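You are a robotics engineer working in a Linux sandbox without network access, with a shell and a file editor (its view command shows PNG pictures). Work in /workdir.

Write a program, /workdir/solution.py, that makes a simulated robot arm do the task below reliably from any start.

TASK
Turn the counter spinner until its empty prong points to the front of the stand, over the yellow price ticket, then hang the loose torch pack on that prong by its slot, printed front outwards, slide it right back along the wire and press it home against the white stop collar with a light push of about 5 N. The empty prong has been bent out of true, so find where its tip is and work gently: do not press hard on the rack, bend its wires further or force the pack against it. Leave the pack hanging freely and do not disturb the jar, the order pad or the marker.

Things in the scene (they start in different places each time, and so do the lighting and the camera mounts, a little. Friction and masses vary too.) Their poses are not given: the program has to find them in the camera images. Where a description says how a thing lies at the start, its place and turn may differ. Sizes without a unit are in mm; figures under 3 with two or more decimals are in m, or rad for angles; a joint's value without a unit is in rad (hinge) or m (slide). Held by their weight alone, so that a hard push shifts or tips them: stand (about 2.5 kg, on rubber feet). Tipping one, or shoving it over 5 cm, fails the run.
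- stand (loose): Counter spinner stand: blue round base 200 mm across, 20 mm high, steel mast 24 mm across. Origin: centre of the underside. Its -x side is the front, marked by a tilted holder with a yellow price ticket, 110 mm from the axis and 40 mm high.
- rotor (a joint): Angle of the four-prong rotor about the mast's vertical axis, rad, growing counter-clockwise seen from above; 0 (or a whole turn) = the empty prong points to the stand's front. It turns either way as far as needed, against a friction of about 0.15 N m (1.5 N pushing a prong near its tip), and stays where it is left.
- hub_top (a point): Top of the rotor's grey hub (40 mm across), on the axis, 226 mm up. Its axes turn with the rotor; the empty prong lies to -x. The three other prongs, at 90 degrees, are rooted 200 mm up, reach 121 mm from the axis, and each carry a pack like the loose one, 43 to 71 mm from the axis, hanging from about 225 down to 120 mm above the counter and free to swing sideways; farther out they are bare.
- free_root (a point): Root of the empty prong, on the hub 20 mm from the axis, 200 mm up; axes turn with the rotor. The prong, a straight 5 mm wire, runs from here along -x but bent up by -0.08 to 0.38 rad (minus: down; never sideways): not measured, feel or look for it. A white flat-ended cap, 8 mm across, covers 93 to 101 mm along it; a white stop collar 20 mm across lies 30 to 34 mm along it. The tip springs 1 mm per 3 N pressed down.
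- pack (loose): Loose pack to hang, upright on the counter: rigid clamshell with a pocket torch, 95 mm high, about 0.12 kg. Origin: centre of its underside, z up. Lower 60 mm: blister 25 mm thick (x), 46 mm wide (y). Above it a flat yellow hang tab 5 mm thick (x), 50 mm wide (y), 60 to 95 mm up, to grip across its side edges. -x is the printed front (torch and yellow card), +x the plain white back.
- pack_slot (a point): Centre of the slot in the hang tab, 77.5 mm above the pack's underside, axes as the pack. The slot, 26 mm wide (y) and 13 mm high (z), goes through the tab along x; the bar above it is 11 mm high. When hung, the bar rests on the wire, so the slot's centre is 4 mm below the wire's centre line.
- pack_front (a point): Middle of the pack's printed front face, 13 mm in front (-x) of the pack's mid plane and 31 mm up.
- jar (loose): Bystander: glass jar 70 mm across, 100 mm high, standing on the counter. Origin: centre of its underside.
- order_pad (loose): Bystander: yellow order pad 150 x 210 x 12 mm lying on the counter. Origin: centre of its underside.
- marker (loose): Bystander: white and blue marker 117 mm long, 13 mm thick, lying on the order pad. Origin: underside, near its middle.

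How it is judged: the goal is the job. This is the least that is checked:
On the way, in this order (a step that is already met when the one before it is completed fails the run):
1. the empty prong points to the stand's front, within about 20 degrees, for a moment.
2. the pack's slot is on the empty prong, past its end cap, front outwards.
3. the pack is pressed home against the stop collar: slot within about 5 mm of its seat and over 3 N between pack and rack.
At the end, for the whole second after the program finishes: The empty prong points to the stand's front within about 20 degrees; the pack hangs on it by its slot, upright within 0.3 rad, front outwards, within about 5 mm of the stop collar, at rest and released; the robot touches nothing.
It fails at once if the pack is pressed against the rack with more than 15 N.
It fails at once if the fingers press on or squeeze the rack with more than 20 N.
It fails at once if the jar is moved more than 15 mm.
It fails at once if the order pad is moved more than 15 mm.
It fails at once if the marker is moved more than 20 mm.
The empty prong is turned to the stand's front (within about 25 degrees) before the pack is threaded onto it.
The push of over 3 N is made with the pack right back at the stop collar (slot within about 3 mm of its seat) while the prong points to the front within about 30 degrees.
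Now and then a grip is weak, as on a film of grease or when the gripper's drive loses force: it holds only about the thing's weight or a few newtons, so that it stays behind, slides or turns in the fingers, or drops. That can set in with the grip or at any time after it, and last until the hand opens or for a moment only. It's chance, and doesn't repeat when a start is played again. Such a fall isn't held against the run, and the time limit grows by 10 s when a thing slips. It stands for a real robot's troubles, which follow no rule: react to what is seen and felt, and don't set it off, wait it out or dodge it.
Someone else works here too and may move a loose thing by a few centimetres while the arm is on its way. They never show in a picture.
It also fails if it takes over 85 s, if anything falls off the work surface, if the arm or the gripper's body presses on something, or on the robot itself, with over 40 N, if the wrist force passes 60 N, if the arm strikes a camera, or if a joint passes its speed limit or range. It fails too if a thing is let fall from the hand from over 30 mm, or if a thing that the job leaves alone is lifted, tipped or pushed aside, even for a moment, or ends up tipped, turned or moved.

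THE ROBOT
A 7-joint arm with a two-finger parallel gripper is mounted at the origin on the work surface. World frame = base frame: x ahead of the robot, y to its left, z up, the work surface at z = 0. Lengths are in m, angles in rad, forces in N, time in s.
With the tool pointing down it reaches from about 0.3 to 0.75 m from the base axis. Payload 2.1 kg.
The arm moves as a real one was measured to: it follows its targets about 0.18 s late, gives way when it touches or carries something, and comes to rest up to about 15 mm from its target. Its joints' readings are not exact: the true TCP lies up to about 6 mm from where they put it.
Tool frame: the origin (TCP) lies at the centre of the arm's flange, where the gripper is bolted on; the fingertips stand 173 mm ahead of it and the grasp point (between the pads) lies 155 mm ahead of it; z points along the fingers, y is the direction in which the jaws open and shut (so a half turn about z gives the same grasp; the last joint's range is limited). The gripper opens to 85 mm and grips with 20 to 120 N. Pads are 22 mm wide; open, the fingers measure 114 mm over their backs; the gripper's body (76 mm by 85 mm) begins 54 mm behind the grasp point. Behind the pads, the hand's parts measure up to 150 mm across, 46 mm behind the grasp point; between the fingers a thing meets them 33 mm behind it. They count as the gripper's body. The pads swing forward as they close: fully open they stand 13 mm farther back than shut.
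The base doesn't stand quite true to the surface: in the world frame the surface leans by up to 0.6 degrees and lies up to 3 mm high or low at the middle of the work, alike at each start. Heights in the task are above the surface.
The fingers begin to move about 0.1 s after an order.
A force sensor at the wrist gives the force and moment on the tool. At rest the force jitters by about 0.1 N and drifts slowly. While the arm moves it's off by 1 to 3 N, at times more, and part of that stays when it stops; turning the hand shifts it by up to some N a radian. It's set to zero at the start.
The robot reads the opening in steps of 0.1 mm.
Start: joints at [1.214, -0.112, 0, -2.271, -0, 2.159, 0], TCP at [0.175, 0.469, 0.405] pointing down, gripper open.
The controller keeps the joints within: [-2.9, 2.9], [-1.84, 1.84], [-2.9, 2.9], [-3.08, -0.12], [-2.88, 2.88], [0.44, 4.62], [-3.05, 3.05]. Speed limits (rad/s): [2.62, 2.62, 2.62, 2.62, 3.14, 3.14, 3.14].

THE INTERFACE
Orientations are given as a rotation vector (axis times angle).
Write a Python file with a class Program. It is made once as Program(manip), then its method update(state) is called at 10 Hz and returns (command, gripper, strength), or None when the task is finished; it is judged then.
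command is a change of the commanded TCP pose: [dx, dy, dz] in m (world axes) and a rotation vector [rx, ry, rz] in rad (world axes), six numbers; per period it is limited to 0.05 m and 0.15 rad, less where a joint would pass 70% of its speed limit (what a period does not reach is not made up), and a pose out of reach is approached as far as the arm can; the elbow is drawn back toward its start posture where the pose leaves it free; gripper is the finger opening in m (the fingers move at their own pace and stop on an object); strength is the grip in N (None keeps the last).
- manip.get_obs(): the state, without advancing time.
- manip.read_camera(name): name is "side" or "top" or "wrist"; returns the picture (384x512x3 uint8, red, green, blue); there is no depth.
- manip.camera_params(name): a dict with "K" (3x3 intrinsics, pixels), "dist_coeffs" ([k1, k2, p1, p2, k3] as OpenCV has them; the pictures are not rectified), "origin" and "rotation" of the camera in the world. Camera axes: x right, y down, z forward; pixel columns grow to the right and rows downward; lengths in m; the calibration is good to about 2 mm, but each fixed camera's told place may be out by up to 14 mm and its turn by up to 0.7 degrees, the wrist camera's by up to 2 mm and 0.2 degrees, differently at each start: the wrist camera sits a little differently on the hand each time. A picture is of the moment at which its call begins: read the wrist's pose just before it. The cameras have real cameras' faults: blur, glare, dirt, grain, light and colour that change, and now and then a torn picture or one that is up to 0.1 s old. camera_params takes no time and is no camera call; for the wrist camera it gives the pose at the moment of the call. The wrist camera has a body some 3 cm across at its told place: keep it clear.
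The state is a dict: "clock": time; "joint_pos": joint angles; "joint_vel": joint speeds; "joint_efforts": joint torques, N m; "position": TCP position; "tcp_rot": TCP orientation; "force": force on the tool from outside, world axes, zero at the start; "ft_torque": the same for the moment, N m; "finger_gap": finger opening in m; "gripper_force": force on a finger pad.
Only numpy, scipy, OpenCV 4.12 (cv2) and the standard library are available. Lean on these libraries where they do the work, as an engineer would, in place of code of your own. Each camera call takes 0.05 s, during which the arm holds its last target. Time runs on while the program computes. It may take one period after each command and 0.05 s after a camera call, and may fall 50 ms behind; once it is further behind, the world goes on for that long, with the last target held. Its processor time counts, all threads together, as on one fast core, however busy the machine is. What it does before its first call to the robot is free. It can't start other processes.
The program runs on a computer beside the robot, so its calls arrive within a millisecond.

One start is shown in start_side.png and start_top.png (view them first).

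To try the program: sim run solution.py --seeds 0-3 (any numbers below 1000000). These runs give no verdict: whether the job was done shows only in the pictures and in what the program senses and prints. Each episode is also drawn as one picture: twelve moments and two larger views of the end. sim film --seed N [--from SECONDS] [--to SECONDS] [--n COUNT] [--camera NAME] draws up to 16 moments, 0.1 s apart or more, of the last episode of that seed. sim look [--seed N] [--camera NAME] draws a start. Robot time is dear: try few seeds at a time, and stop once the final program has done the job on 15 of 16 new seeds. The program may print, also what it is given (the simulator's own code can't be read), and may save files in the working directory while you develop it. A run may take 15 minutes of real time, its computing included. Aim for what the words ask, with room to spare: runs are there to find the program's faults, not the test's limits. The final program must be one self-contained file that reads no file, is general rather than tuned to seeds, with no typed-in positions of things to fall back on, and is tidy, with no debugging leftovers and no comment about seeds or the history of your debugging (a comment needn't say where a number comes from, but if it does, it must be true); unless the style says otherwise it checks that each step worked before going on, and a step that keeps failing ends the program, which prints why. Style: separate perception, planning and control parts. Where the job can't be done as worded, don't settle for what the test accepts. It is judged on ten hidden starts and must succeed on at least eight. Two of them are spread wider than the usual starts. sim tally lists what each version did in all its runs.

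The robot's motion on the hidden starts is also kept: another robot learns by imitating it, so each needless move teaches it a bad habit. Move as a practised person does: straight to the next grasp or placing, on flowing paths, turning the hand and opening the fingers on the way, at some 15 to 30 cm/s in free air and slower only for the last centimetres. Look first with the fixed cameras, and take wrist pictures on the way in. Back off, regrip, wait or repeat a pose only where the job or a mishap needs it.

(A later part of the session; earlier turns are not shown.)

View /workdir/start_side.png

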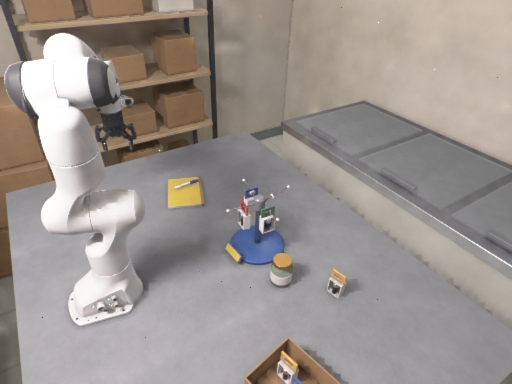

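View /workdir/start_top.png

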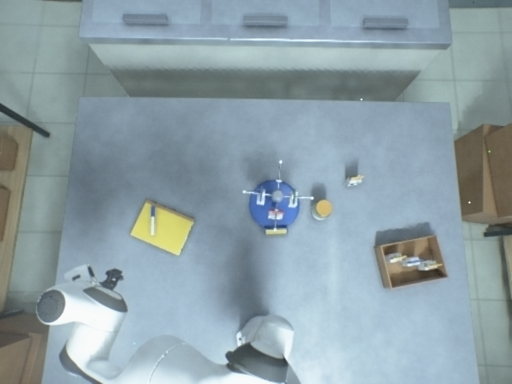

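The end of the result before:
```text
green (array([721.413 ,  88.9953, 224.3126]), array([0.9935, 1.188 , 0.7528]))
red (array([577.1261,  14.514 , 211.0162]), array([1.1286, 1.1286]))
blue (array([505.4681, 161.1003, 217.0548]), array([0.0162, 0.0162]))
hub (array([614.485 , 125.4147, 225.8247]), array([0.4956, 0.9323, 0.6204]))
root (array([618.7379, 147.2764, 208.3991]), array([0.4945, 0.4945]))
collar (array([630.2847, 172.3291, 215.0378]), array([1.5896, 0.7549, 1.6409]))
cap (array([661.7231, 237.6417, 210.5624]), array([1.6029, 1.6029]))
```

```bash
cd /workdir; python3 - <<'E'
s=open('p2_fit.py').read()
a=s.index("class Rack:");b=s.index("class Pack:")
s=s[:a]+'''class Rack:
    """State: the axis point at prong height (3), the axis's lean (2), the rotor's yaw,
    the empty prong's bend, and the rise of the loaded prongs."""

    YAW, BEND = 5, 6

    def __init__(self, state):
        self.centre, self.yaw, self.bend = state[:3], state[self.YAW], state[self.BEND]
        self.frame = Frame(turn([state[3], state[4], 0]) @ turn(self.yaw * EZ), self.centre)
        # A prong's frame lies at its root, with the wire along -x.
        self.prong, *self.loaded = (
            self.frame @ Frame(turn(k * np.pi / 2 * EZ), np.zeros(3))
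            @ Frame(turn(state[7 if k else self.BEND] * EY), -HUB_RADIUS * EX) for k in range(4))

    def outline(self, view, solids=()):
        solids = list(solids) + [(self.frame, ((-0.018, -0.018, -0.015), (0.018, 0.018, 0.026))),
                                 (self.prong, ((-0.033, -0.007, -0.007), (-0.031, 0.007, 0.007)))]
        solids += [(f, ((-0.040, -0.026, -0.030), (-0.029, 0.026, 0.015))) for f in self.loaded]
        outlines = []
        for prong in [self.prong] + self.loaded:
            empty = prong is self.prong
            step = 0.003 if empty else 0.005
            rods = [(0.008, COLLAR_BACK - 0.003, WIRE_RADIUS, step, False),
                    (0.040, CAP_START - 0.002, WIRE_RADIUS, step, False),
                    (CAP_START, PRONG_LENGTH, 0.004, 0.002, True)]
            rods += [(COLLAR_BACK, COLLAR_FACE, 0.010, 0.002, True)] * empty
            points, tangents = stack(
                edge for a, b, radius, *how in rods
                for edge in rod_edges(prong(-a * EX), prong(-b * EX), radius, view.eye, *how))
            rising = np.cross(prong.R[:, 1], points - prong.p)[:, None]
            outlines.append((points, tangents, np.concatenate(
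                [rigid_derivatives(points, self.centre, np.eye(3)),
                 rising * empty, rising * (not empty)], 1)))
        points, tangents, slopes = stack(outlines)
        seen = view.sees(points, solids)
        return points[seen], tangents[seen], slopes[seen]


'''+s[b:]
s=s.replace("(1200, 7)","(1200, 8)")
open('p2_fit.py','w').write(s)
E
cat > a.py <<'E'
exec(open('dbg.py').read())
log,pics=pickle.load(open('data/ex.pkl','rb'))
T=[]
for i,(o,p,im) in enumerate(pics):
    tool=Frame(turn(o['tcp_rot']),o['position'])
    v=View(im,p,hand_solids(tool,o['finger_gap']))
    x=np.array([.615,.124,.2,0,0,np.radians(-108),.15,.15]);S=np.array([.004,.004,.003,.004,.004,.04,.1,.05])
    f=fit_edges(v,Rack,x,np.diag(S**2))
    if f: f=fit_edges(v,Rack,f.state,np.diag(S**2/2))
    big=cv2.resize(im[:,:,::-1],None,fx=2,fy=2)
    if f: print(i,f.state*1000,round(f.support,2),f.count);draw(big,v,Rack(f.state).outline(v))
    if i in (12,13,14,15): T.append(big[:700,:900])
sheet(T,2)
E
python3 a.py
```

View /workdir/pics/a.png

```text
9 [  614.926   124.626   204.782     0.337     0.388 -1895.264   337.512   181.494] 0.76 69
10 [  616.824   124.23    202.623     0.619    -0.096 -1887.637   341.538   159.897] 0.81 87
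11 [  614.223   125.055   205.116    -0.33     -0.645 -1901.324   320.557   182.289] 0.78 99
12 [  613.895   125.316   204.997     1.109    -0.347 -1902.538   321.519   185.566] 0.77 110
13 [  615.266   125.308   203.203    -0.306    -2.16  -1909.769   314.503    92.046] 0.46 194
14 [  613.301   126.267   205.687     2.601     0.555 -1905.993   304.926   110.032] 0.72 151
15 [  615.396   126.228   201.968     0.943     0.29  -1905.552   321.519   166.838] 0.7 148
16 [  613.172   124.149   203.557     0.831    -1.508 -1883.473   150.      103.12 ] 0.7 58
```

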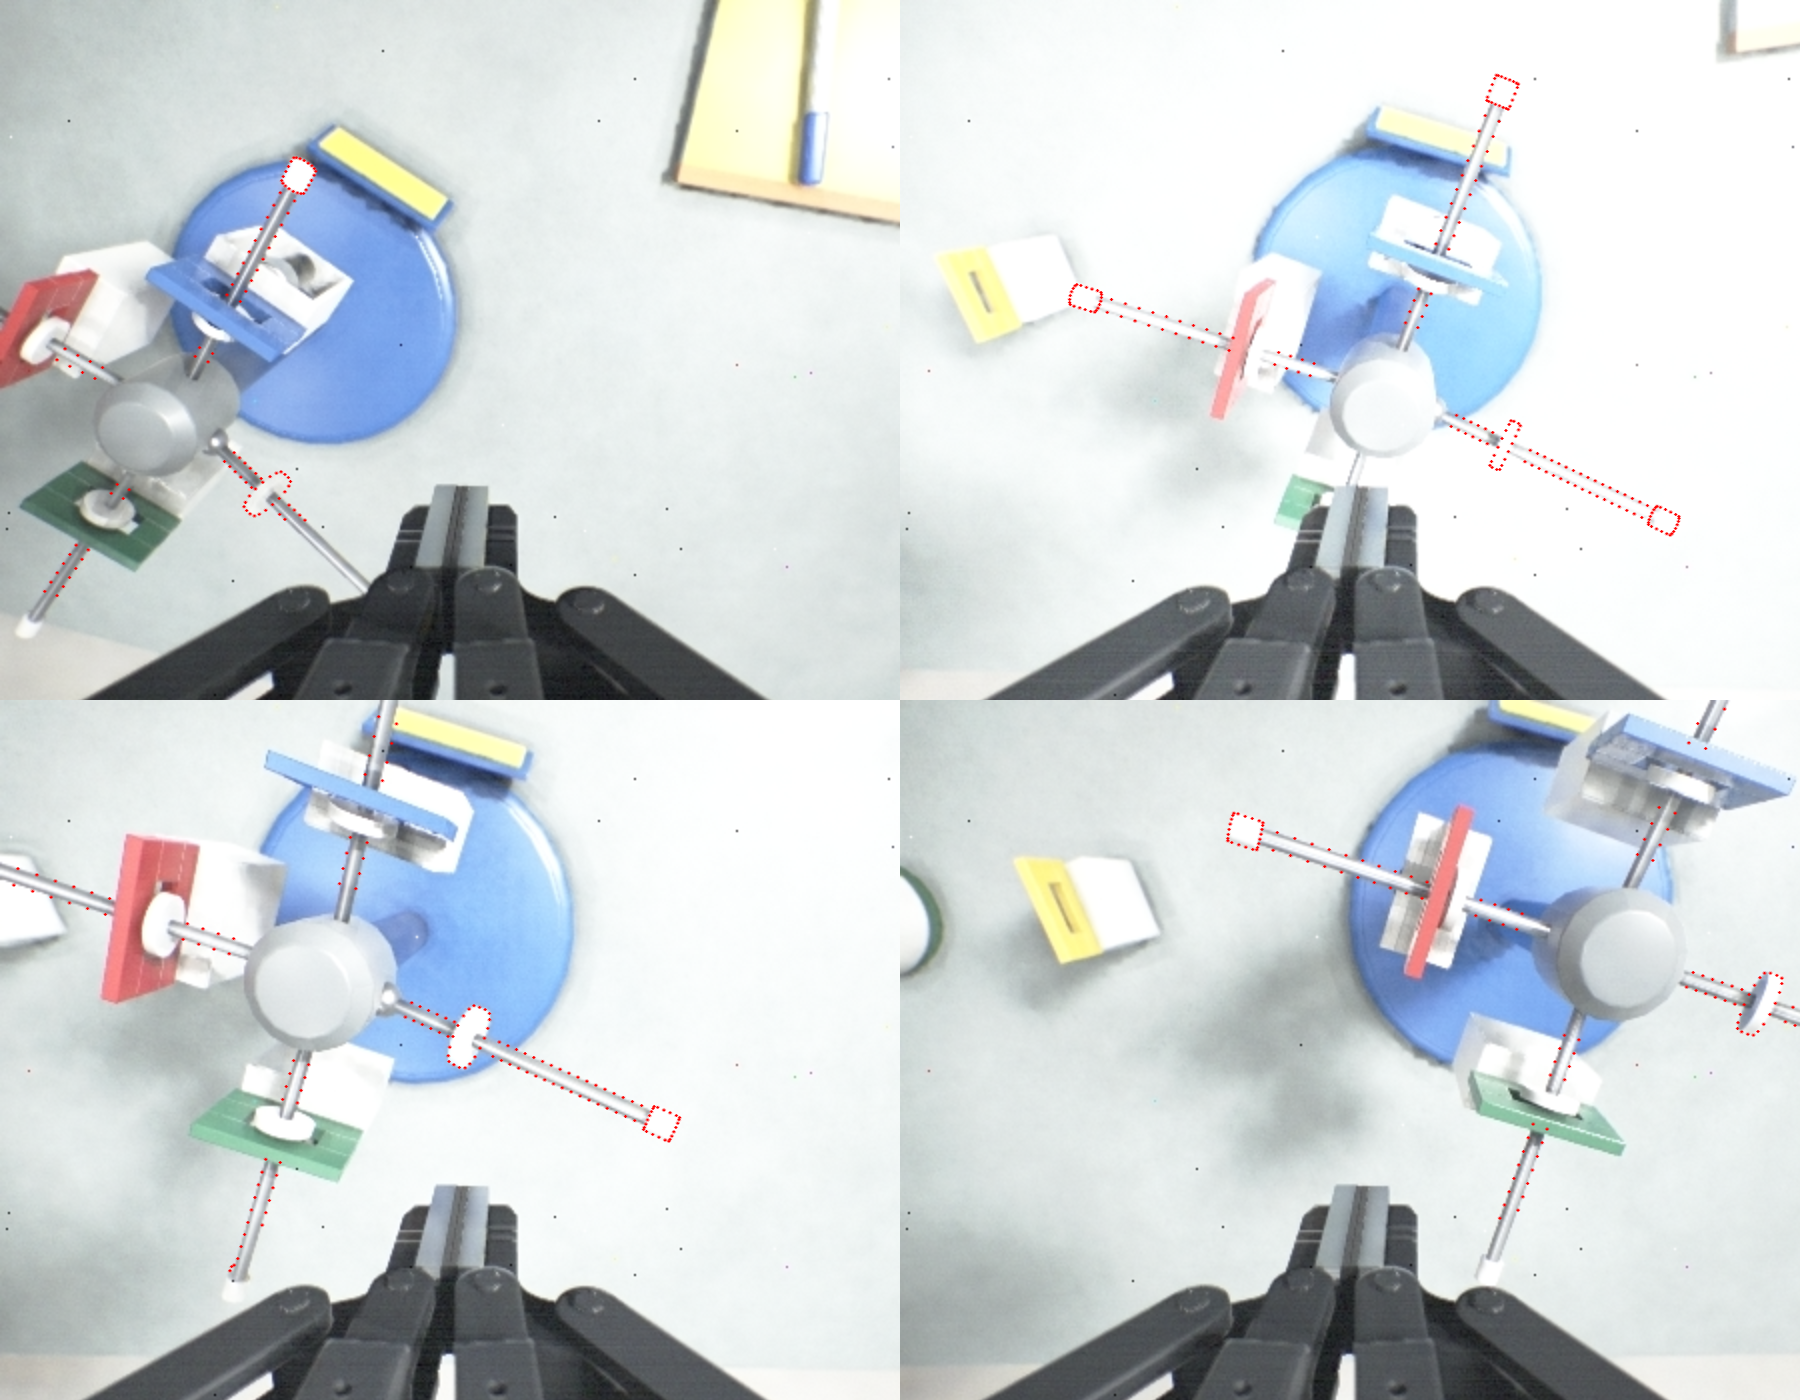

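```bash
cd /workdir; cat > p3_scene.py <<'E'
# ======================================================================================
# Perception: what is known about the scene
# ======================================================================================

class Track:
    """A Kalman filter over edge fits. Fits that contradict it build a rival estimate, which
    takes over once several pictures in a row agree: the thing has then moved."""

    GATE = 30.0

    def __init__(self, state, sigma, patience=2):
        self.state, self.vague = np.array(state, float), np.diag(np.square(sigma))
        self.covariance = self.vague.copy()
        self.patience, self.fixes, self.misses, self.rival = patience, 0, 0, None

    def drift(self, sigma, shift=0.0):
        self.state = self.state + shift
        self.covariance = self.covariance + np.diag(np.square(sigma))

    def search_area(self, least, most):
        """The covariance to search in: its own, widened and capped by these spreads."""
        wide = self.covariance + np.diag(np.square(least))
        return np.linalg.inv(np.linalg.inv(wide) + np.diag(np.square(most) ** -1.0))

    def absorb(self, fix, noise):
        eye = np.eye(len(self.state))
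        information = fix.information * 4.0 * min(1.0, 30 / (fix.count * fix.support))
        weight = information @ np.linalg.inv(eye + (noise + self.covariance) @ information)
        surprise = fix.state - self.state
        if surprise @ weight @ surprise > self.GATE:
            return False
        self.state = self.state + self.covariance @ weight @ surprise
        covariance = self.covariance - self.covariance @ weight @ self.covariance
        self.covariance = (covariance + covariance.T) / 2
        self.fixes, self.misses, self.rival = self.fixes + 1, 0, None
        return True

    def add(self, fix, noise, least_support):
        if fix is None or fix.support < least_support:
            self.misses += 1
        elif not self.absorb(fix, noise):
            self.misses += 1
            if self.rival is None or not self.rival.absorb(fix, noise):
                self.rival = Track(fix.state, np.sqrt(np.diag(self.vague)))
                self.rival.absorb(fix, noise)
            if self.rival.fixes >= self.patience:
                self.state, self.covariance = self.rival.state, self.rival.covariance
                self.fixes, self.misses, self.rival = self.rival.fixes, 0, None


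def front_evidence(view, pack):
    """Above zero if the pack's -x face is its front, judged by the dark torch on it."""
    towards = unit(pack.inv()(view.eye) - [0, 0, -0.045])[0]
    face = np.sign(towards) * 0.0125
    torch = pack(lattice(face, span(0.005, 0.005), np.linspace(-0.062, -0.036, 6)))
    whole = pack(lattice(face, span(0.021, 0.003), np.linspace(-0.072, -0.022, 6)))
    if abs(towards) < 0.2 or not view.sees(torch).all():
        return 0.0
    whole = whole[view.sees(whole)]
    ratio = np.percentile(view.cue(LIGHT, torch), 35) / np.percentile(view.cue(LIGHT, whole), 85)
    return -towards * np.clip((0.68 - ratio) / 0.2, -1, 1)


HALF_TURN = Frame(turn(np.pi * EZ), np.zeros(3))


class Scene:
    """Takes the pictures and keeps the estimates of the rack and of the pack."""

    def __init__(self, manip):
        self.manip = manip
        self.view = self.tool = self.jar = self.fronts = self.rack_track = None
        self.pack_track = self.attitude = self.rest = None
        self.in_hand, self.facing = False, 0.0
        self.blur = np.zeros(3)

    # ---- estimates

    @property
    def rack(self):
        return Rack(self.rack_track.state)

    @property
    def front(self):
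        return self.fronts[0] + np.median(wrap(np.array(self.fronts[-5:]) - self.fronts[0]))

    @property
    def stand(self):
        return StandSighting(self.rack.centre * [1, 1, 0], self.front, self.rack.yaw)

    @property
    def pack(self):
        """The pack's frame, front along -x: in the tool's frame while held, else the world's."""
        frame = Pack(self.pack_track.state, self.attitude).local
        return frame if self.facing >= 0 else frame @ HALF_TURN

    # ---- fixed cameras

    def fixed_views(self):
        return [View(self.manip.read_camera(name), self.manip.camera_params(name))
                for name in ("top", "side")]

    def survey(self):
        """Find the stand, the jar and the pack. Returns what is missing, or None."""
        views = self.fixed_views()
        stand = find_stand(views)
        if stand is None:
            return "stand"
        self.fronts = [stand.front]
        self.rack_track = Track([*stand.centre[:2], PRONG_HEIGHT, 0, 0, stand.rotor, 0.15, 0.15],
                                [0.012, 0.012, 0.004, 0.005, 0.005, 0.08, 0.14, 0.01])
        self.jar = find_jar(views)
        for view in views:
            ignore_ticket(view, stand)
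        pack = find_pack(views)
        if pack is None:
            return "pack"
        self.expect_pack(pack, UPRIGHT)
        stencil = pack_stencil(UPRIGHT)
        near = [*pack.p[:2], bearing(pack.R[:, 0])] + lattice(span(0.012, 0.002),
                                                              span(0.012, 0.002), 0.0)
        for view in views:
            seen = place_pack(UPRIGHT, best_match(view, stencil, near)[0])
            self.facing += 0.5 * front_evidence(view, seen)
        return None

    def expect_pack(self, frame, rest, facing=0.0):
        """Start a new estimate of a pack that is not in the hand."""
        self.in_hand, self.rest, self.attitude, self.facing = False, rest, frame.R, facing
        self.pack_track = Track([*frame.p, 0, 0, 0], [0.012, 0.012, 0.004, 0.01, 0.01, 0.25])

    def expect_in_hand(self, tool):
        """Start a new estimate of the pack, which the jaws have just centred."""
        held = tool.inv() @ self.pack
        self.in_hand, self.attitude, self.facing = True, held.R, min(abs(self.facing), 1.0)
        self.pack_track = Track([*held.p * [1, 0, 1], 0, 0, 0],
                                [0.002, 0.0015, 0.002, 0.02, 0.03, 0.05])

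    # ---- wrist camera

    def snapshot(self):
        """Take a wrist picture. The arm's small errors change as it moves, so estimates of
        things in the world grow less certain."""
        state, params = self.manip.get_obs(), self.manip.camera_params("wrist")
        tool = Frame(turn(state["tcp_rot"]), np.asarray(state["position"]))
        view = View(self.manip.read_camera("wrist"), params, hand_solids(tool, state["finger_gap"]))
        twist = jacobian(state["joint_pos"]) @ state["joint_vel"]
        self.blur = 0.012 * (twist[:3] + np.cross(twist[3:], tool.R[:, 2] * 0.2))
        if self.tool is not None:
            moved = np.linalg.norm(tool.p - self.tool.p)
            turned = np.linalg.norm(rotvec_of(tool.R @ self.tool.R.T))
            sigma = 0.001 * np.sqrt(moved / 0.1 + 2 * turned)
            self.rack_track.drift([sigma, sigma, sigma, sigma, sigma, 3 * sigma, 0, 0])
            if not self.in_hand:
                self.pack_track.drift([sigma, sigma, sigma, sigma, sigma, 10 * sigma])
        self.view, self.tool = view, tool

    def noise(self, size):
        """Uncertainty that is common to all edges of one picture: its pose and its moment."""
        noise = np.diag([0.0004 ** 2] * 3 + [0.003 ** 2] * 3 + [0.0] * (size - 6))
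        noise[:3, :3] += np.outer(self.blur, self.blur)
        return noise

    def watch_rack(self):
        view, track = self.view, self.rack_track
        solids = pack_solids(self.tool @ self.pack) if self.in_hand else []
        area = track.search_area([0.0015] * 3 + [0.002, 0.002, 0.015, 0.025, 0.003],
                                 [0.006] * 3 + [0.01, 0.01, 0.08, 0.2, 0.02])
        noise = self.noise(8)
        fix = fit_edges(view, Rack, track.state, area, solids) if track.fixes else None
        if fix is None or fix.support < 0.55 or track.misses:
            guess = self.rack_by_colour()
            if guess is not None:
                area = area + np.diag(np.square([0.003, 0.003, 0, 0, 0, 0.03, 0.03, 0]))
                other = fit_edges(view, Rack, guess, area, solids)
                if other and other.count > 60 and (not fix or other.support > fix.support + 0.05):
                    fix = other
        if fix is not None:
            track.add(fix, noise, 0.45)
        if track.fixes and not track.misses and not self.in_hand:
            self.watch_ticket()

    def rack_by_colour(self):
        """The rack's state moved to where the picture shows its base and tabs, or None."""
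        view, state = self.view, self.rack_track.state.copy()
        place = np.array([state[0], state[1], 0.0])
        if view.sees(place + ring(0.1, 0.02, 16)).mean() < 0.5:
            return None
        for reach, step in ((0.07, 0.01), (0.01, 0.002)):
            near = place + lattice(span(reach, step), span(reach, step), 0.0)
            place, score = best_match(view, BASE_STENCIL, near)
        if score < 0.25:
            return None
        state[:2] = place[:2]
        near = place + lattice(0.0, 0.0, state[Rack.YAW] + span(0.5, 0.025))
        place, score = best_match(view, ROTOR_STENCIL[:6], near)
        if score > 0.8:
            state[Rack.YAW] = place[2]
        return state

    def watch_ticket(self):
        centre = self.stand.centre
        ticket = Frame(turn(self.front * EZ), centre)(lattice(-0.11, span(0.05, 0.0125), 0.032))
        rack = self.rack
        packs = [(f, ((-0.056, -0.03, -0.085), (-0.02, 0.03, 0.015))) for f in rack.loaded]
        if self.view.sees(ticket, packs).all():
            near = centre + lattice(0.0, 0.0, self.front + span(0.5, 0.02))
            place, score = best_match(self.view, TICKET_STENCIL, near)
            if score > 0.4:
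                self.fronts.append(place[2])

    def watch_loose_pack(self):
        view, track = self.view, self.pack_track
        frame = Pack(track.state, self.attitude).frame
        if not view.sees(frame(lattice(0.0, (-0.025, 0.025), 0.0))).all():
            return
        ignore_ticket(view, self.stand)
        if self.jar is not None:
            ignore_lid(view, self.jar, 0.045)
        stencil = pack_stencil(self.rest)
        yaw = rotvec_of(self.attitude @ self.rest.R.T)[2]
        place = np.array([*frame.p[:2], yaw + track.state[5]])
        searches = [(0.008, 0.002, 0.2, 0.05)]
        if track.misses or not track.fixes:
            searches.insert(0, (0.072, 0.006, 0.75, 0.25))
        for reach, step, angle, notch in searches:
            near = place + lattice(span(reach, step), span(reach, step), span(angle, notch))
            place, score = best_match(view, stencil, near)
        fix = None
        if score > 0.15:
            guess = np.array([*place[:2], track.state[2], 0, 0, place[2] - yaw])
            area = np.diag(np.square([0.003, 0.003, 0.002, 0.008, 0.008, 0.1]))
            fix = fit_edges(view, lambda x: Pack(x, self.attitude), guess, area)
        track.add(fix, self.noise(6), 0.4)
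        if not track.misses:
            self.facing += front_evidence(view, Pack(fix.state, self.attitude).frame)

    def watch_held_pack(self):
        view, track = self.view, self.pack_track
        track.drift([0.0001] * 3 + [0.001, 0.002, 0.001])

        def model(state):
            return Pack(state, self.attitude, self.tool)

        area = track.search_area([0.001] * 3 + [0.005, 0.02, 0.01], [0.01] * 3 + [0.3] * 3)
        fix = fit_edges(view, model, track.state, area)
        if fix is None or fix.support < 0.5 or track.misses:
            area = np.diag(np.square([0.004, 0.001, 0.007, 0.02, 0.15, 0.04]))
            other = fit_edges(view, model, track.state, area)
            if other and (not fix or other.support > fix.support + 0.05):
                fix = other
        track.add(fix, np.diag(np.square([0.0002] * 3 + [0.003] * 3)), 0.4)
        if not track.misses:
            self.facing += front_evidence(view, model(track.state).frame)


E
cat > p4_plan.py <<'E'
# ======================================================================================
# Planning
# ======================================================================================
# A hand pose is (x, y, z, yaw, pitch, roll): the point between the pads, and the hand's turn
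# from pointing straight down. A route is a list of (hand pose, speed on the way to it).

FAST, BRISK, SWEEP, SLOW = 0.28, 0.18, 0.13, 0.06
WRIST_RANGE = 2.96
OVER_RACK = 0.285               # the hand's height when it crosses the rack
CAMERA_OFFSET = 0.086           # the wrist camera stands this far along the tool's -x
PUSH_RADIUS, PUSH_HEIGHT = 0.096, 0.217
STANDOFF = PRONG_LENGTH + 0.014  # where on the wire's line the threading starts


def tool_frame(pose):
    R = Rotation.from_euler("ZYX", pose[3:] + [0, 0, np.pi]).as_matrix()
    return Frame(R, pose[:3] - GRASP_DEPTH * R[:, 2])


def hand_pose(tool, near_yaw):
    """The pose of a tool frame, with its yaw taken within half a turn of near_yaw."""
    yaw, pitch, roll = Rotation.from_matrix(tool.R).as_euler("ZYX")
    return np.r_[tool(GRASP_DEPTH * EZ), near_yaw + wrap(yaw - near_yaw), pitch, wrap(roll - np.pi)]


def downward(point, yaw, height=None):
    return np.array([point[0], point[1], point[2] if height is None else height, yaw, 0, 0])


def wrist_excess(point, yaw):
    """How far a yaw at this place lies beyond the last joint's range (signed)."""
    wrist = yaw - bearing(point)
    return wrist - np.clip(wrist, -WRIST_RANGE, WRIST_RANGE)


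def keep_off(point, rack, radius):
    """The point, moved straight out from the rack's axis to at least this radius."""
    out = (point - rack.centre) * [1, 1, 0]
    return point + unit(out) * max(0.0, radius - np.linalg.norm(out))


def turning_route(rack, start, front, sense):
    """Put the shut fingers down behind a loaded prong and push it round to the stand's side.

    The prong is the one whose way leads past the near side of the stand.
    """
    amount = sense * ((sense * (front - start) + 0.5) % (2 * np.pi) - 0.5)
    last = front + np.pi + sense * np.pi / 2
    first = last - amount
    yaws = front + (np.array([1.0, -0.2, -0.4]) if sense > 0 else np.full(3, 1.0))
    skew = last - yaws[1]
    lead = np.arcsin((0.011 * abs(np.sin(skew)) + 0.012 * abs(np.cos(skew)) + WIRE_RADIUS)
                     / PUSH_RADIUS)
    entry, end = first - sense * 0.45, last - sense * lead
    low = PUSH_HEIGHT + rack.centre[2] - PRONG_HEIGHT

    def at(angle, yaw, height):
        return downward(rack.centre + PUSH_RADIUS * heading(angle), yaw, height)

    approach = [(at(entry, yaws[0], OVER_RACK + 0.01), FAST)]
    sweep = [(at(entry + share * (end - entry), yaws[0] + share * (yaws[1] - yaws[0]), low), SWEEP)
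             for share in np.linspace(0.0, 1.0, 11)]
    leave = [(at(end - sense * 0.12, yaws[1], low + 0.015), SWEEP),
             (at(end - sense * 0.12, yaws[2], OVER_RACK), BRISK)]
    return approach + sweep, leave


def hanging_yaw(rack, camera_in_front, from_yaw):
    """The hand's yaw for threading, and the cost of getting it from from_yaw."""
    place = rack.prong(-0.07 * EX)
    base = rack.yaw + (0.0 if camera_in_front else np.pi)
    yaws = bearing(place) + wrap(base - bearing(place)) + np.array([-2, 0, 2]) * np.pi
    costs = [abs(yaw - from_yaw) + 25 * abs(wrist_excess(place, yaw)) for yaw in yaws]
    return yaws[np.argmin(costs)], min(costs)


def picking_yaw(pack, rack, from_yaw):
    """Of the two grasps across the tab, the one with less turning and a clear wrist camera."""
    tips = [prong(-length * EX) for prong in [rack.prong] + rack.loaded for length in (0.06, 0.1)]
    options = []
    for camera_in_front in (True, False):
        yaw = bearing(pack.R[:, 0]) + (0.0 if camera_in_front else np.pi)
        yaw = bearing(pack.p) + wrap(yaw - bearing(pack.p))
        camera = pack.p - CAMERA_OFFSET * heading(yaw)
        room = min(np.linalg.norm((camera - tip)[:2]) for tip in tips)
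        cost = (abs(yaw - from_yaw) + hanging_yaw(rack, camera_in_front, yaw)[1]
                + 60 * abs(wrist_excess(pack.p, yaw + np.sign(yaw) * 0.1))
                + 400 * max(0.0, 0.06 - room))
        options.append((cost, yaw))
    return min(options)[1]


def picking_route(start, pack, rack, near_yaw):
    """Off the rack at a safe height, then down astride the tab."""
    yaw = near_yaw + wrap(2 * (bearing(pack.R[:, 0]) - near_yaw)) / 2
    yaw -= wrist_excess(pack.p, yaw)
    above = keep_off(pack.p, rack, 0.215)
    line = start[:3] + np.linspace(0, 1, 21)[:, None] * (above - start[:3])
    over = np.flatnonzero(np.linalg.norm((line - rack.centre)[:, :2], axis=1) < 0.19)
    route = [(downward(above, yaw, pack.p[2] + 0.10), FAST),
             (downward(pack.p + 0.04 * EZ, yaw), BRISK), (downward(pack.p, yaw), SLOW + 0.02)]
    if not len(over):
        return [((start + route[0][0]) / 2, FAST)] + route
    share = over[-1] / 20
    return [(downward(line[over[-1]], start[3] + 0.7 * share * (yaw - start[3]), OVER_RACK - 0.01),
             FAST)] + route


def on_wire(rack, length, drop=0.0, tilt=1.0):
    """The pack's frame this far along the empty prong and this far below its centre line.

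    With tilt 1 the pack is square to the wire, with tilt 0 it is upright.
    """
    return rack.prong @ Frame(turn((tilt - 1) * rack.bend * EY), np.array([-length, 0, -drop]))


def carrying_pose(target, held, near_yaw):
    """The hand pose that puts the held pack on a target, as far as the last joint allows."""
    pose = hand_pose(target @ held.inv(), near_yaw)
    excess = wrist_excess(tool_frame(pose).p, pose[3])
    return hand_pose(Frame(turn(-excess * EZ) @ target.R, target.p) @ held.inv(), near_yaw)


def carrying_route(start, rack, held, near_yaw):
    """Lift the pack over the jar's height, go round the rack and line up with the wire."""
    end = carrying_pose(on_wire(rack, STANDOFF), held, near_yaw)
    lined_up = carrying_pose(on_wire(rack, STANDOFF + 0.03), held, near_yaw)
    lifted = start.copy()
    lifted[:3] = keep_off(start[:3], rack, 0.215)
    lifted[2] = max(start[2], 0.205)
    out = lifted[:3] - rack.centre
    to_go = wrap(bearing(out) - rack.yaw - np.pi)
    route = [(lifted, BRISK)]
    for share in (0.35, 0.7):
        pose = lifted + share * (lined_up - lifted)
        place = keep_off(pose[:3], rack, 0.0)
        radius = max(np.linalg.norm((place - rack.centre)[:2]), 0.205 - 0.02 * share)
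        angle = rack.yaw + np.pi + to_go * (1 - share)
        if radius < 0.205:
            pose[:2] = (rack.centre + radius * heading(angle))[:2]
        pose[2] = max(pose[2], end[2]) + 0.02
        pose[3] = lifted[3] + min(1.0, 1.25 * share) * (lined_up[3] - lifted[3])
        pose[3] -= wrist_excess(pose, pose[3])
        pose[4:] = lifted[4:]
        route.append((pose, FAST))
    return route + [(lined_up, BRISK), (end, 0.045)]


E
cat > p5_ctl.py <<'E'
# ======================================================================================
# Control
# ======================================================================================

LINKS = ((0, 0.333, 0), (0, 0, -1), (0, 0.316, 1), (0.0825, 0, 1), (-0.0825, 0.384, -1),
         (0, 0, 1), (0.088, 0.107, 1))      # modified DH: a, d, twist in quarter turns


def jacobian(joints):
    frame, frames = Frame(np.eye(3), np.zeros(3)), []
    for (a, d, twist), angle in zip(LINKS, joints):
        frame = (frame @ Frame(turn(twist * np.pi / 2 * EX), a * EX)
                 @ Frame(turn(angle * EZ), d * EZ))
        frames.append(frame)
    axes, origins = np.array([f.R[:, 2] for f in frames]), np.array([f.p for f in frames])
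    return np.hstack([np.cross(axes, frame.p - origins), axes]).T


def twist_between(a, b):
    """The move from tool frame a to b: shift of the grasp point and turn."""
    return np.r_[b(GRASP_DEPTH * EZ) - a(GRASP_DEPTH * EZ), rotvec_of(b.R @ a.R.T)]


class Arm:
    """Makes the hand follow a wanted pose.

    The arm acts like a soft spring with dry friction in its joints, so the target is led by
    the deflection that overcomes this friction. The figures were fitted to logged motion.
    """

    LAG = 0.24
    FRICTION = 0.95 * np.array([0.78, 1.15, 0.63, 1.28, 1.05, 0.43, 0.53])
    TOOL_SPRING = np.diag([400.0, 400, 400, 15, 15, 15])
    JOINT_SPRING = np.diag([40.0, 30, 50, 25, 35, 25, 10])

    def __init__(self, state):
        self.clock = state["clock"]
        self.sense(state)
        self.target = self.tool
        self.pose = hand_pose(self.tool, bearing(self.tool.p) - state["joint_pos"][6])
        self.history = [(self.clock - 0.1, self.pose)]
        self.speed, self.opening, self.trim = 0.0, self.gap, np.zeros(6)
        self.error, self.touching = np.zeros(6), False

    def sense(self, state):
        self.period = float(np.clip(state["clock"] - self.clock, 0.1, 0.16))
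        self.clock, self.joints, self.gap = state["clock"], state["joint_pos"], state["finger_gap"]
        self.tool = Frame(turn(state["tcp_rot"]), np.asarray(state["position"]))
        self.force = np.asarray(state["force"])

    def command(self):
        wanted = tool_frame(self.pose)
        velocity = twist_between(tool_frame(self.history[-1][1]), wanted) / self.period
        self.history = self.history[-6:] + [(self.clock, self.pose.copy())]
        times, poses = zip(*self.history)
        due = np.array([np.interp(self.clock - self.LAG, times, c) for c in np.array(poses).T])
        self.error = twist_between(self.tool, tool_frame(due))
        if np.linalg.norm(velocity[:3]) < 0.07 and not self.touching:
            self.trim[:3] += 1.5 * self.period * np.clip(self.error[:3], -0.002, 0.002)
            self.trim[:3] = limit(self.trim[:3], 0.015)

        J = jacobian(self.joints)
        inverse = np.linalg.pinv(J, rcond=0.01)
        drive = velocity + self.error * [4, 4, 4, 2, 2, 2]
        drive[:3] -= np.cross(drive[3:], GRASP_DEPTH * self.tool.R[:, 2])
        torque = self.FRICTION * np.tanh(inverse @ drive / 0.014)
        lead = J @ np.linalg.solve(J.T @ self.TOOL_SPRING @ J + self.JOINT_SPRING, torque)
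        step = np.r_[wanted.p + lead[:3] + self.trim[:3] - self.target.p,
                     rotvec_of(turn(lead[3:]) @ wanted.R @ self.target.R.T)]
        step /= max(1.0, np.linalg.norm(step[:3]) / 0.049, np.linalg.norm(step[3:]) / 0.148,
                    np.abs(inverse @ step / [1, 1, 1, 1, 1.2, 1.2, 1.2]).max() / 0.17)
        self.target = Frame(turn(step[3:]) @ self.target.R, self.target.p + step[:3])
        return step

    def steer(self, pose, speed):
        """Move the wanted pose towards another for one period."""
        change = pose - self.pose
        self.pose = self.pose + np.r_[limit(change[:3], speed * self.period),
                                      limit(change[3:], 0.4 * self.period)]


class Follower:
    """Moves the wanted pose along a route with rounded corners and gentle changes of speed.

    The route may shift under way, as the estimates improve; the path is drawn after it.
    """

    ACCELERATION, CORNER, ARM_OF_TURN = 0.55, 0.045, 0.12

    def __init__(self, arm, route, end_speed=0.0):
        self.arm, self.end_speed = arm, end_speed
        self.points = np.array([arm.pose] + [pose for pose, _ in route])
        self.progress, self.done = 0.0, False

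    def lengths(self, changes):
        return np.hypot(np.linalg.norm(changes[..., :3], axis=-1),
                        self.ARM_OF_TURN * np.linalg.norm(changes[..., 3:], axis=-1)) + 1e-9

    def path(self, speeds):
        """Closely spaced poses along the route, and the speed allowed up to each."""
        legs = np.diff(self.points, axis=0)
        cuts = legs * np.minimum(0.45, self.CORNER / self.lengths(legs))[:, None]
        t = np.linspace(0, 1, 9)[1:, None]
        poses, allowed = [self.points[:1]], []
        for k, corner in enumerate(self.points[1:-1]):
            a, b = corner - cuts[k], corner + cuts[k + 1]
            poses += [poses[-1][-1] + t * (a - poses[-1][-1]),
                      (1 - t) ** 2 * a + 2 * t * (1 - t) * corner + t ** 2 * b]
            allowed += [speeds[k]] * 12 + [speeds[k + 1]] * 4
        poses.append(poses[-1][-1] + t * (self.points[-1] - poses[-1][-1]))
        return np.vstack(poses), np.array(allowed + [speeds[-1]] * 8)

    def advance(self, route, hold_at=None):
        """One period's move. With hold_at, it stops that far (in legs) along the route."""
        arm = self.arm
        shifts = np.array([pose for pose, _ in route]) - self.points[1:]
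        pending = self.lengths(shifts).max()
        self.points[1:] += shifts * min(0.7, 0.1 * arm.period / pending)
        poses, allowed = self.path([speed for _, speed in route])
        steps = np.diff(poses, axis=0)
        lengths = self.lengths(steps)
        turning = np.linalg.norm(steps[:, 3:], axis=1) / lengths
        allowed = np.minimum(allowed, 0.135 / arm.period / (turning + 1e-9))
        swerve = np.linalg.norm(np.diff(steps[:, :3] / lengths[:, None], axis=0), axis=1) + 1e-9
        bend_speed = np.sqrt(self.ACCELERATION * (lengths[1:] + lengths[:-1]) / 2 / swerve)
        allowed[1:] = np.minimum(allowed[1:], np.maximum(bend_speed, 0.04))
        marks = np.r_[0, np.cumsum(lengths)]
        index = np.arange(len(marks))
        here, end, end_speed = np.interp(self.progress, index, marks), marks[-1], self.end_speed
        if hold_at is not None or pending > 0.006:
            wait = end - 0.035 if hold_at is None else np.interp(16 * hold_at - 6, index, marks)
            end, end_speed = max(here, wait), 0.0
        for _ in range(5):
            ahead = marks[1:] > here
            room = np.maximum(np.r_[marks[:-1][ahead], end] - here, 0)
            caps = np.r_[allowed[ahead], end_speed]
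            cap = np.sqrt(caps ** 2 + 1.4 * self.ACCELERATION * room).min()
            arm.speed = min(cap, arm.speed + self.ACCELERATION * arm.period / 5)
            here = min(end, here + arm.speed * arm.period / 5)
        self.progress = np.interp(here, marks, index)
        self.done = here >= marks[-1] - 1e-6
        arm.pose = np.array([np.interp(here, marks, column) for column in poses.T])

    @property
    def leg(self):
        """How many of the route's points have been passed."""
        return (self.progress + 4) / 16


E
cat > p6_prog.py <<'E'
# ======================================================================================
# The job
# ======================================================================================

GRIP = 50.0
OPEN, AJAR = 0.074, 0.066
PRESS = 5.0


class Mishap(Exception):
    """A step did not work; it may be tried again."""


class Failure(Exception):
    """The job cannot go on."""


class Program:
    def __init__(self, manip):
        self.manip, self.scene = manip, Scene(manip)
        self.arm, self.job = None, self.run()

    def update(self, state):
        if self.arm is None:
            self.arm = Arm(state)
        try:
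            next(self.job)
        except StopIteration:
            return None
        except (Failure, Mishap) as failure:
            print(f"Stopped: {failure}")
            return None
        return self.arm.command(), self.arm.opening, GRIP

    def observe(self, *watchers):
        """Begin a period: take a wrist picture for the watchers, if any, and read the arm."""
        if watchers:
            self.scene.snapshot()
            for watcher in watchers:
                watcher()
        self.arm.sense(self.manip.get_obs())

    def follow(self, plan, *watchers, end_speed=0.0, hold=lambda follower: None):
        follower = Follower(self.arm, plan(), end_speed)
        while not follower.done:
            self.observe(*watchers)
            follower.advance(plan(), hold(follower))
            yield

    def pause(self, seconds, *watchers, until=lambda: False):
        end = self.arm.clock + seconds
        while self.arm.clock < end and not until():
            self.observe(*watchers)
            yield

    def run(self):
        missing = self.scene.survey()
        if missing:
            raise Failure(f"the fixed cameras do not show the {missing}")
        yield from self.turn_rotor()
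        yield from self.pick()
        yield from self.carry()
        yield from self.thread()
        yield from self.press()
        yield from self.release()

    def turn_rotor(self):
        scene, arm = self.scene, self.arm
        sense = np.sign(wrap(scene.front - scene.rack.yaw))
        start = scene.rack.yaw
        arm.opening = 0.0
        follower = Follower(arm, turning_route(scene.rack, start, scene.front, sense)[0])
        while not follower.done:
            if follower.leg < 1.6:
                self.observe(scene.watch_rack)
                start = scene.rack.yaw
            else:
                self.observe()
            route, leave = turning_route(scene.rack, start, scene.front, sense)
            follower.advance(route, None if scene.rack_track.fixes or follower.leg > 1.6 else 1)
            yield
        yield from self.pause(0.15)
        scene.rack_track.drift(0.06 * np.eye(8)[Rack.YAW],
                               wrap(scene.front - scene.rack.yaw) * np.eye(8)[Rack.YAW])
        yield from self.follow(lambda: leave, scene.watch_rack, end_speed=0.1)
        print("turned", scene.rack.yaw, scene.front)

    def pick(self):
        scene, arm = self.scene, self.arm
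        start, yaw = arm.pose, picking_yaw(scene.pack, scene.rack, arm.pose[3])
        arm.opening = OPEN
        yield from self.follow(lambda: picking_route(start, scene.pack, scene.rack, yaw),
                               scene.watch_rack, scene.watch_loose_pack,
                               hold=lambda f: None if scene.pack_track.fixes > 1 else 3)
        yield from self.pause(1.0, scene.watch_loose_pack, until=lambda: np.linalg.norm(
            arm.tool(GRASP_DEPTH * EZ) - arm.pose[:3]) < 0.004)
        arm.opening = 0.0
        yield from self.pause(0.45)
        scene.expect_in_hand(arm.tool)

    def carry(self):
        scene, arm = self.scene, self.arm
        start = arm.pose
        yaw = hanging_yaw(scene.rack, scene.pack.R[0, 0] > 0, start[3])[0]
        yield from self.follow(lambda: carrying_route(start, scene.rack, scene.pack, yaw),
                               scene.watch_held_pack, scene.watch_rack, end_speed=0.02)

    def thread(self):
        scene, arm = self.scene, self.arm
        length, zero = STANDOFF, arm.force
        self.correction = np.zeros(3)
        while length > SEAT + 0.006:
            self.observe(scene.watch_held_pack, scene.watch_rack)
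            rack = scene.rack
            force = (arm.force - zero) @ rack.prong.R
            if force[0] < -3.0:
                raise Mishap("blocked")
            length -= arm.period * (0.02 if length > CAP_START - 0.012 else 0.045)
            share = np.clip((CAP_START - 0.012 - length) / 0.035, 0, 1)
            target = on_wire(rack, length, share * (HANG_DROP - 0.0005), 1 - 0.5 * share)
            arm.steer(carrying_pose(target, scene.pack, arm.pose[3]), 0.06)
            yield
        self.length, self.zero = length, zero

    def press(self):
        scene, arm = self.scene, self.arm
        rack, held, length, zero = scene.rack, scene.pack, self.length, arm.force
        steady = 0
        while steady < 3:
            self.observe()
            push = -((arm.force - zero) @ rack.prong.R)[0]
            arm.touching = arm.touching or push > 1.0
            length -= arm.period * 0.003 * (PRESS + 0.3 - push)
            steady = steady + 1 if push > PRESS - 0.5 else 0
            if length < SEAT - 0.025:
                raise Mishap("no collar")
            target = on_wire(rack, length, HANG_DROP - 0.0005, 0.5)
            arm.steer(carrying_pose(target, held, arm.pose[3]), 0.06)
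            yield
        rest = hand_pose(arm.tool, arm.pose[3])
        for _ in range(3):
            self.observe()
            arm.steer(rest, 0.04)
            yield

    def release(self):
        scene, arm = self.scene, self.arm
        arm.opening = AJAR
        yield from self.pause(0.4)
        arm.touching = False
        away = arm.pose + np.r_[0.075 * EZ, 0, 0, 0]
        yield from self.follow(lambda: [(away, BRISK)], lambda: None)
        yield from self.pause(0.5, lambda: None)
E
cat > rec.py <<'E'

import pickle as _pk, hashlib as _hl, time as _tm
class _Rec:
    def __init__(s,m): s.m=m; s.pics=[]
    def get_obs(s): return s.m.get_obs()
    def camera_params(s,n): return s.m.camera_params(n)
    def read_camera(s,n):
        o=s.m.get_obs();p=s.m.camera_params(n);im=s.m.read_camera(n)
        s.pics.append(dict(name=n,obs=o,params=p,im=im)); return im
_P=Program
class Program(_P):
    def __init__(s,m):
        s.rec=_Rec(m); s.log=[]; _P.__init__(s,s.rec)
    def update(s,st):
        n=len(s.rec.pics); t0=_tm.process_time()
        try: r=_P.update(s,st)
        except Exception:
            import traceback; traceback.print_exc(); print(traceback.format_exc()); r=None
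        g=s.job; names=[]
        while g is not None and hasattr(g,'gi_code'): names.append(g.gi_code.co_name); g=g.gi_yieldfrom
        sc=s.scene
        try:
          s.log.append(dict(st=s.rec.get_obs(),pose=s.arm.pose.copy(),err=s.arm.error.copy(),trim=s.arm.trim.copy(),phase='/'.join(names[1:]),pic=len(s.rec.pics)-1 if len(s.rec.pics)>n else None,cpu=_tm.process_time()-t0,
            rack=sc.rack_track.state.copy(),rcov=sc.rack_track.covariance.copy(),rn=(sc.rack_track.fixes,sc.rack_track.misses),pack=sc.pack_track.state.copy(),pn=(sc.pack_track.fixes,sc.pack_track.misses),att=sc.attitude,in_hand=sc.in_hand,facing=sc.facing,front=sc.front,opening=s.arm.opening))
        except Exception as e: print('log',e)
        if r is None:
            h=_hl.md5(s.rec.pics[0]['im'].tobytes()).hexdigest()[:6]
            for p in s.rec.pics: p['im']=p['im'].tobytes()
            _pk.dump((s.log,s.rec.pics),open('data/r_%s.pkl'%h,'wb')); print('REC',h,'t=%.1f'%st['clock'])
        return r
E
cat > go.sh <<'E'
#!/bin/bash
# usage: go.sh seeds [extra.py]
cd /workdir; cat p0_head.py p1_perc.py p2_fit.py p3_scene.py p4_plan.py p5_ctl.py p6_prog.py > solution.py
cat solution.py $2 rec.py > dev.py
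sim run dev.py --seeds $1 | tee last.txt | grep -v -e '^  printed' -e 'drawn, picture'
python3 - <<'P'
import re,os
seed=None
for l in open('last.txt'):
    m=re.match(r'seed (\d+):',l)
    if m: seed=m[1]
    m=re.search(r'REC (\w+)',l)
    if m: os.replace(f'data/r_{m[1]}.pkl',f'data/run{seed}.pkl')
P
E
chmod +x go.sh
cat > dbg.py <<'E'
import pickle,time,glob,sys
exec(''.join(open(f).read() for f in sorted(glob.glob('p[0-6]_*.py'))))
np.set_printoptions(precision=3,suppress=True,linewidth=220)
def draw(im,v,o,col=(0,0,255),f=2):
    for u in v.project(o[0])[0]: cv2.circle(im,tuple(np.rint((u*f+(f-1)/2)*16).astype(int)),12,col,-1,cv2.LINE_AA,4)
def sheet(T,n,path='pics/a.png'):
    T=list(T)+[T[0]*0]*(-len(T)%n); cv2.imwrite(path,np.vstack([np.hstack(T[j:j+n]) for j in range(0,len(T),n)]))
def load(s):
    log,pics=pickle.load(open(f'data/run{s}.pkl','rb'))
    for p in pics: p['im']=np.frombuffer(p['im'],np.uint8).reshape(384,512,3)
    return log,pics
def toolof(o): return Frame(turn(o['tcp_rot']),o['position'])
def viewof(p): return View(p['im'],p['params'],hand_solids(toolof(p['obs']),p['obs']['finger_gap']) if p['name']=='wrist' else ())
def fmt(a,k=1000,n=1): return '['+' '.join(f'{x*k:.{n}f}' for x in a)+']'
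E
cat > show.py <<'E'
exec(open('dbg.py').read())
log,pics=load(sys.argv[1]);a,b,k=float(sys.argv[2]),float(sys.argv[3]),int(sys.argv[4])
for l in [l for l in log if a<=l['st']['clock']<=b][::k]:
    st=l['st'];r=Rack(l['rack']);P=Pack(l['pack'],l['att'],toolof(st) if l['in_hand'] else Frame(np.eye(3),np.zeros(3)))
    print('%.2f'%st['clock'],l['phase'][:12],fmt(l['pose'][:3],n=0),'%.2f'%l['pose'][3],'e',fmt(l['err'][:3]),'F',fmt(st['force'],1),'g%.1f'%(st['finger_gap']*1000),'tip',fmt(r.prong(-.101*EX)),fmt(l['rack'][5:7],1,3),l['rn'],'pk',fmt(l['pack'][:3]),fmt(l['pack'][3:],1,2),l['pn'],'%.1f'%l['facing'],('slot'+fmt(r.prong.inv()(P.frame.p))) if l['in_hand'] else '','c%.0f'%(l['cpu']*1000))
E
cat > pic.py <<'E'
exec(open('dbg.py').read())
log,pics=load(sys.argv[1]);T=[];f=float(sys.argv[2])
L=[l for l in log if l['pic'] is not None and pics[l['pic']]['name']=='wrist']
for t in map(float,sys.argv[3:]):
    l=min(L,key=lambda l:abs(l['st']['clock']-t));p=pics[l['pic']];v=viewof(p)
    P=Pack(l['pack'],l['att'],toolof(p['obs']) if l['in_hand'] else Frame(np.eye(3),np.zeros(3)))
    im=cv2.resize(p['im'][:,:,::-1],None,fx=f,fy=f,interpolation=cv2.INTER_CUBIC)
    draw(im,v,Rack(l['rack']).outline(v,pack_solids(P.frame)),f=f);draw(im,v,P.outline(v),(255,0,255),f)
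    cv2.putText(im,'%.2f %s'%(l['st']['clock'],l['phase']),(5,20),0,.6,(0,160,0),2);T.append(im)
sheet(T,int(2048//(512*f)))
E
./go.sh 3; python3 show.py 3 0 99 2
```

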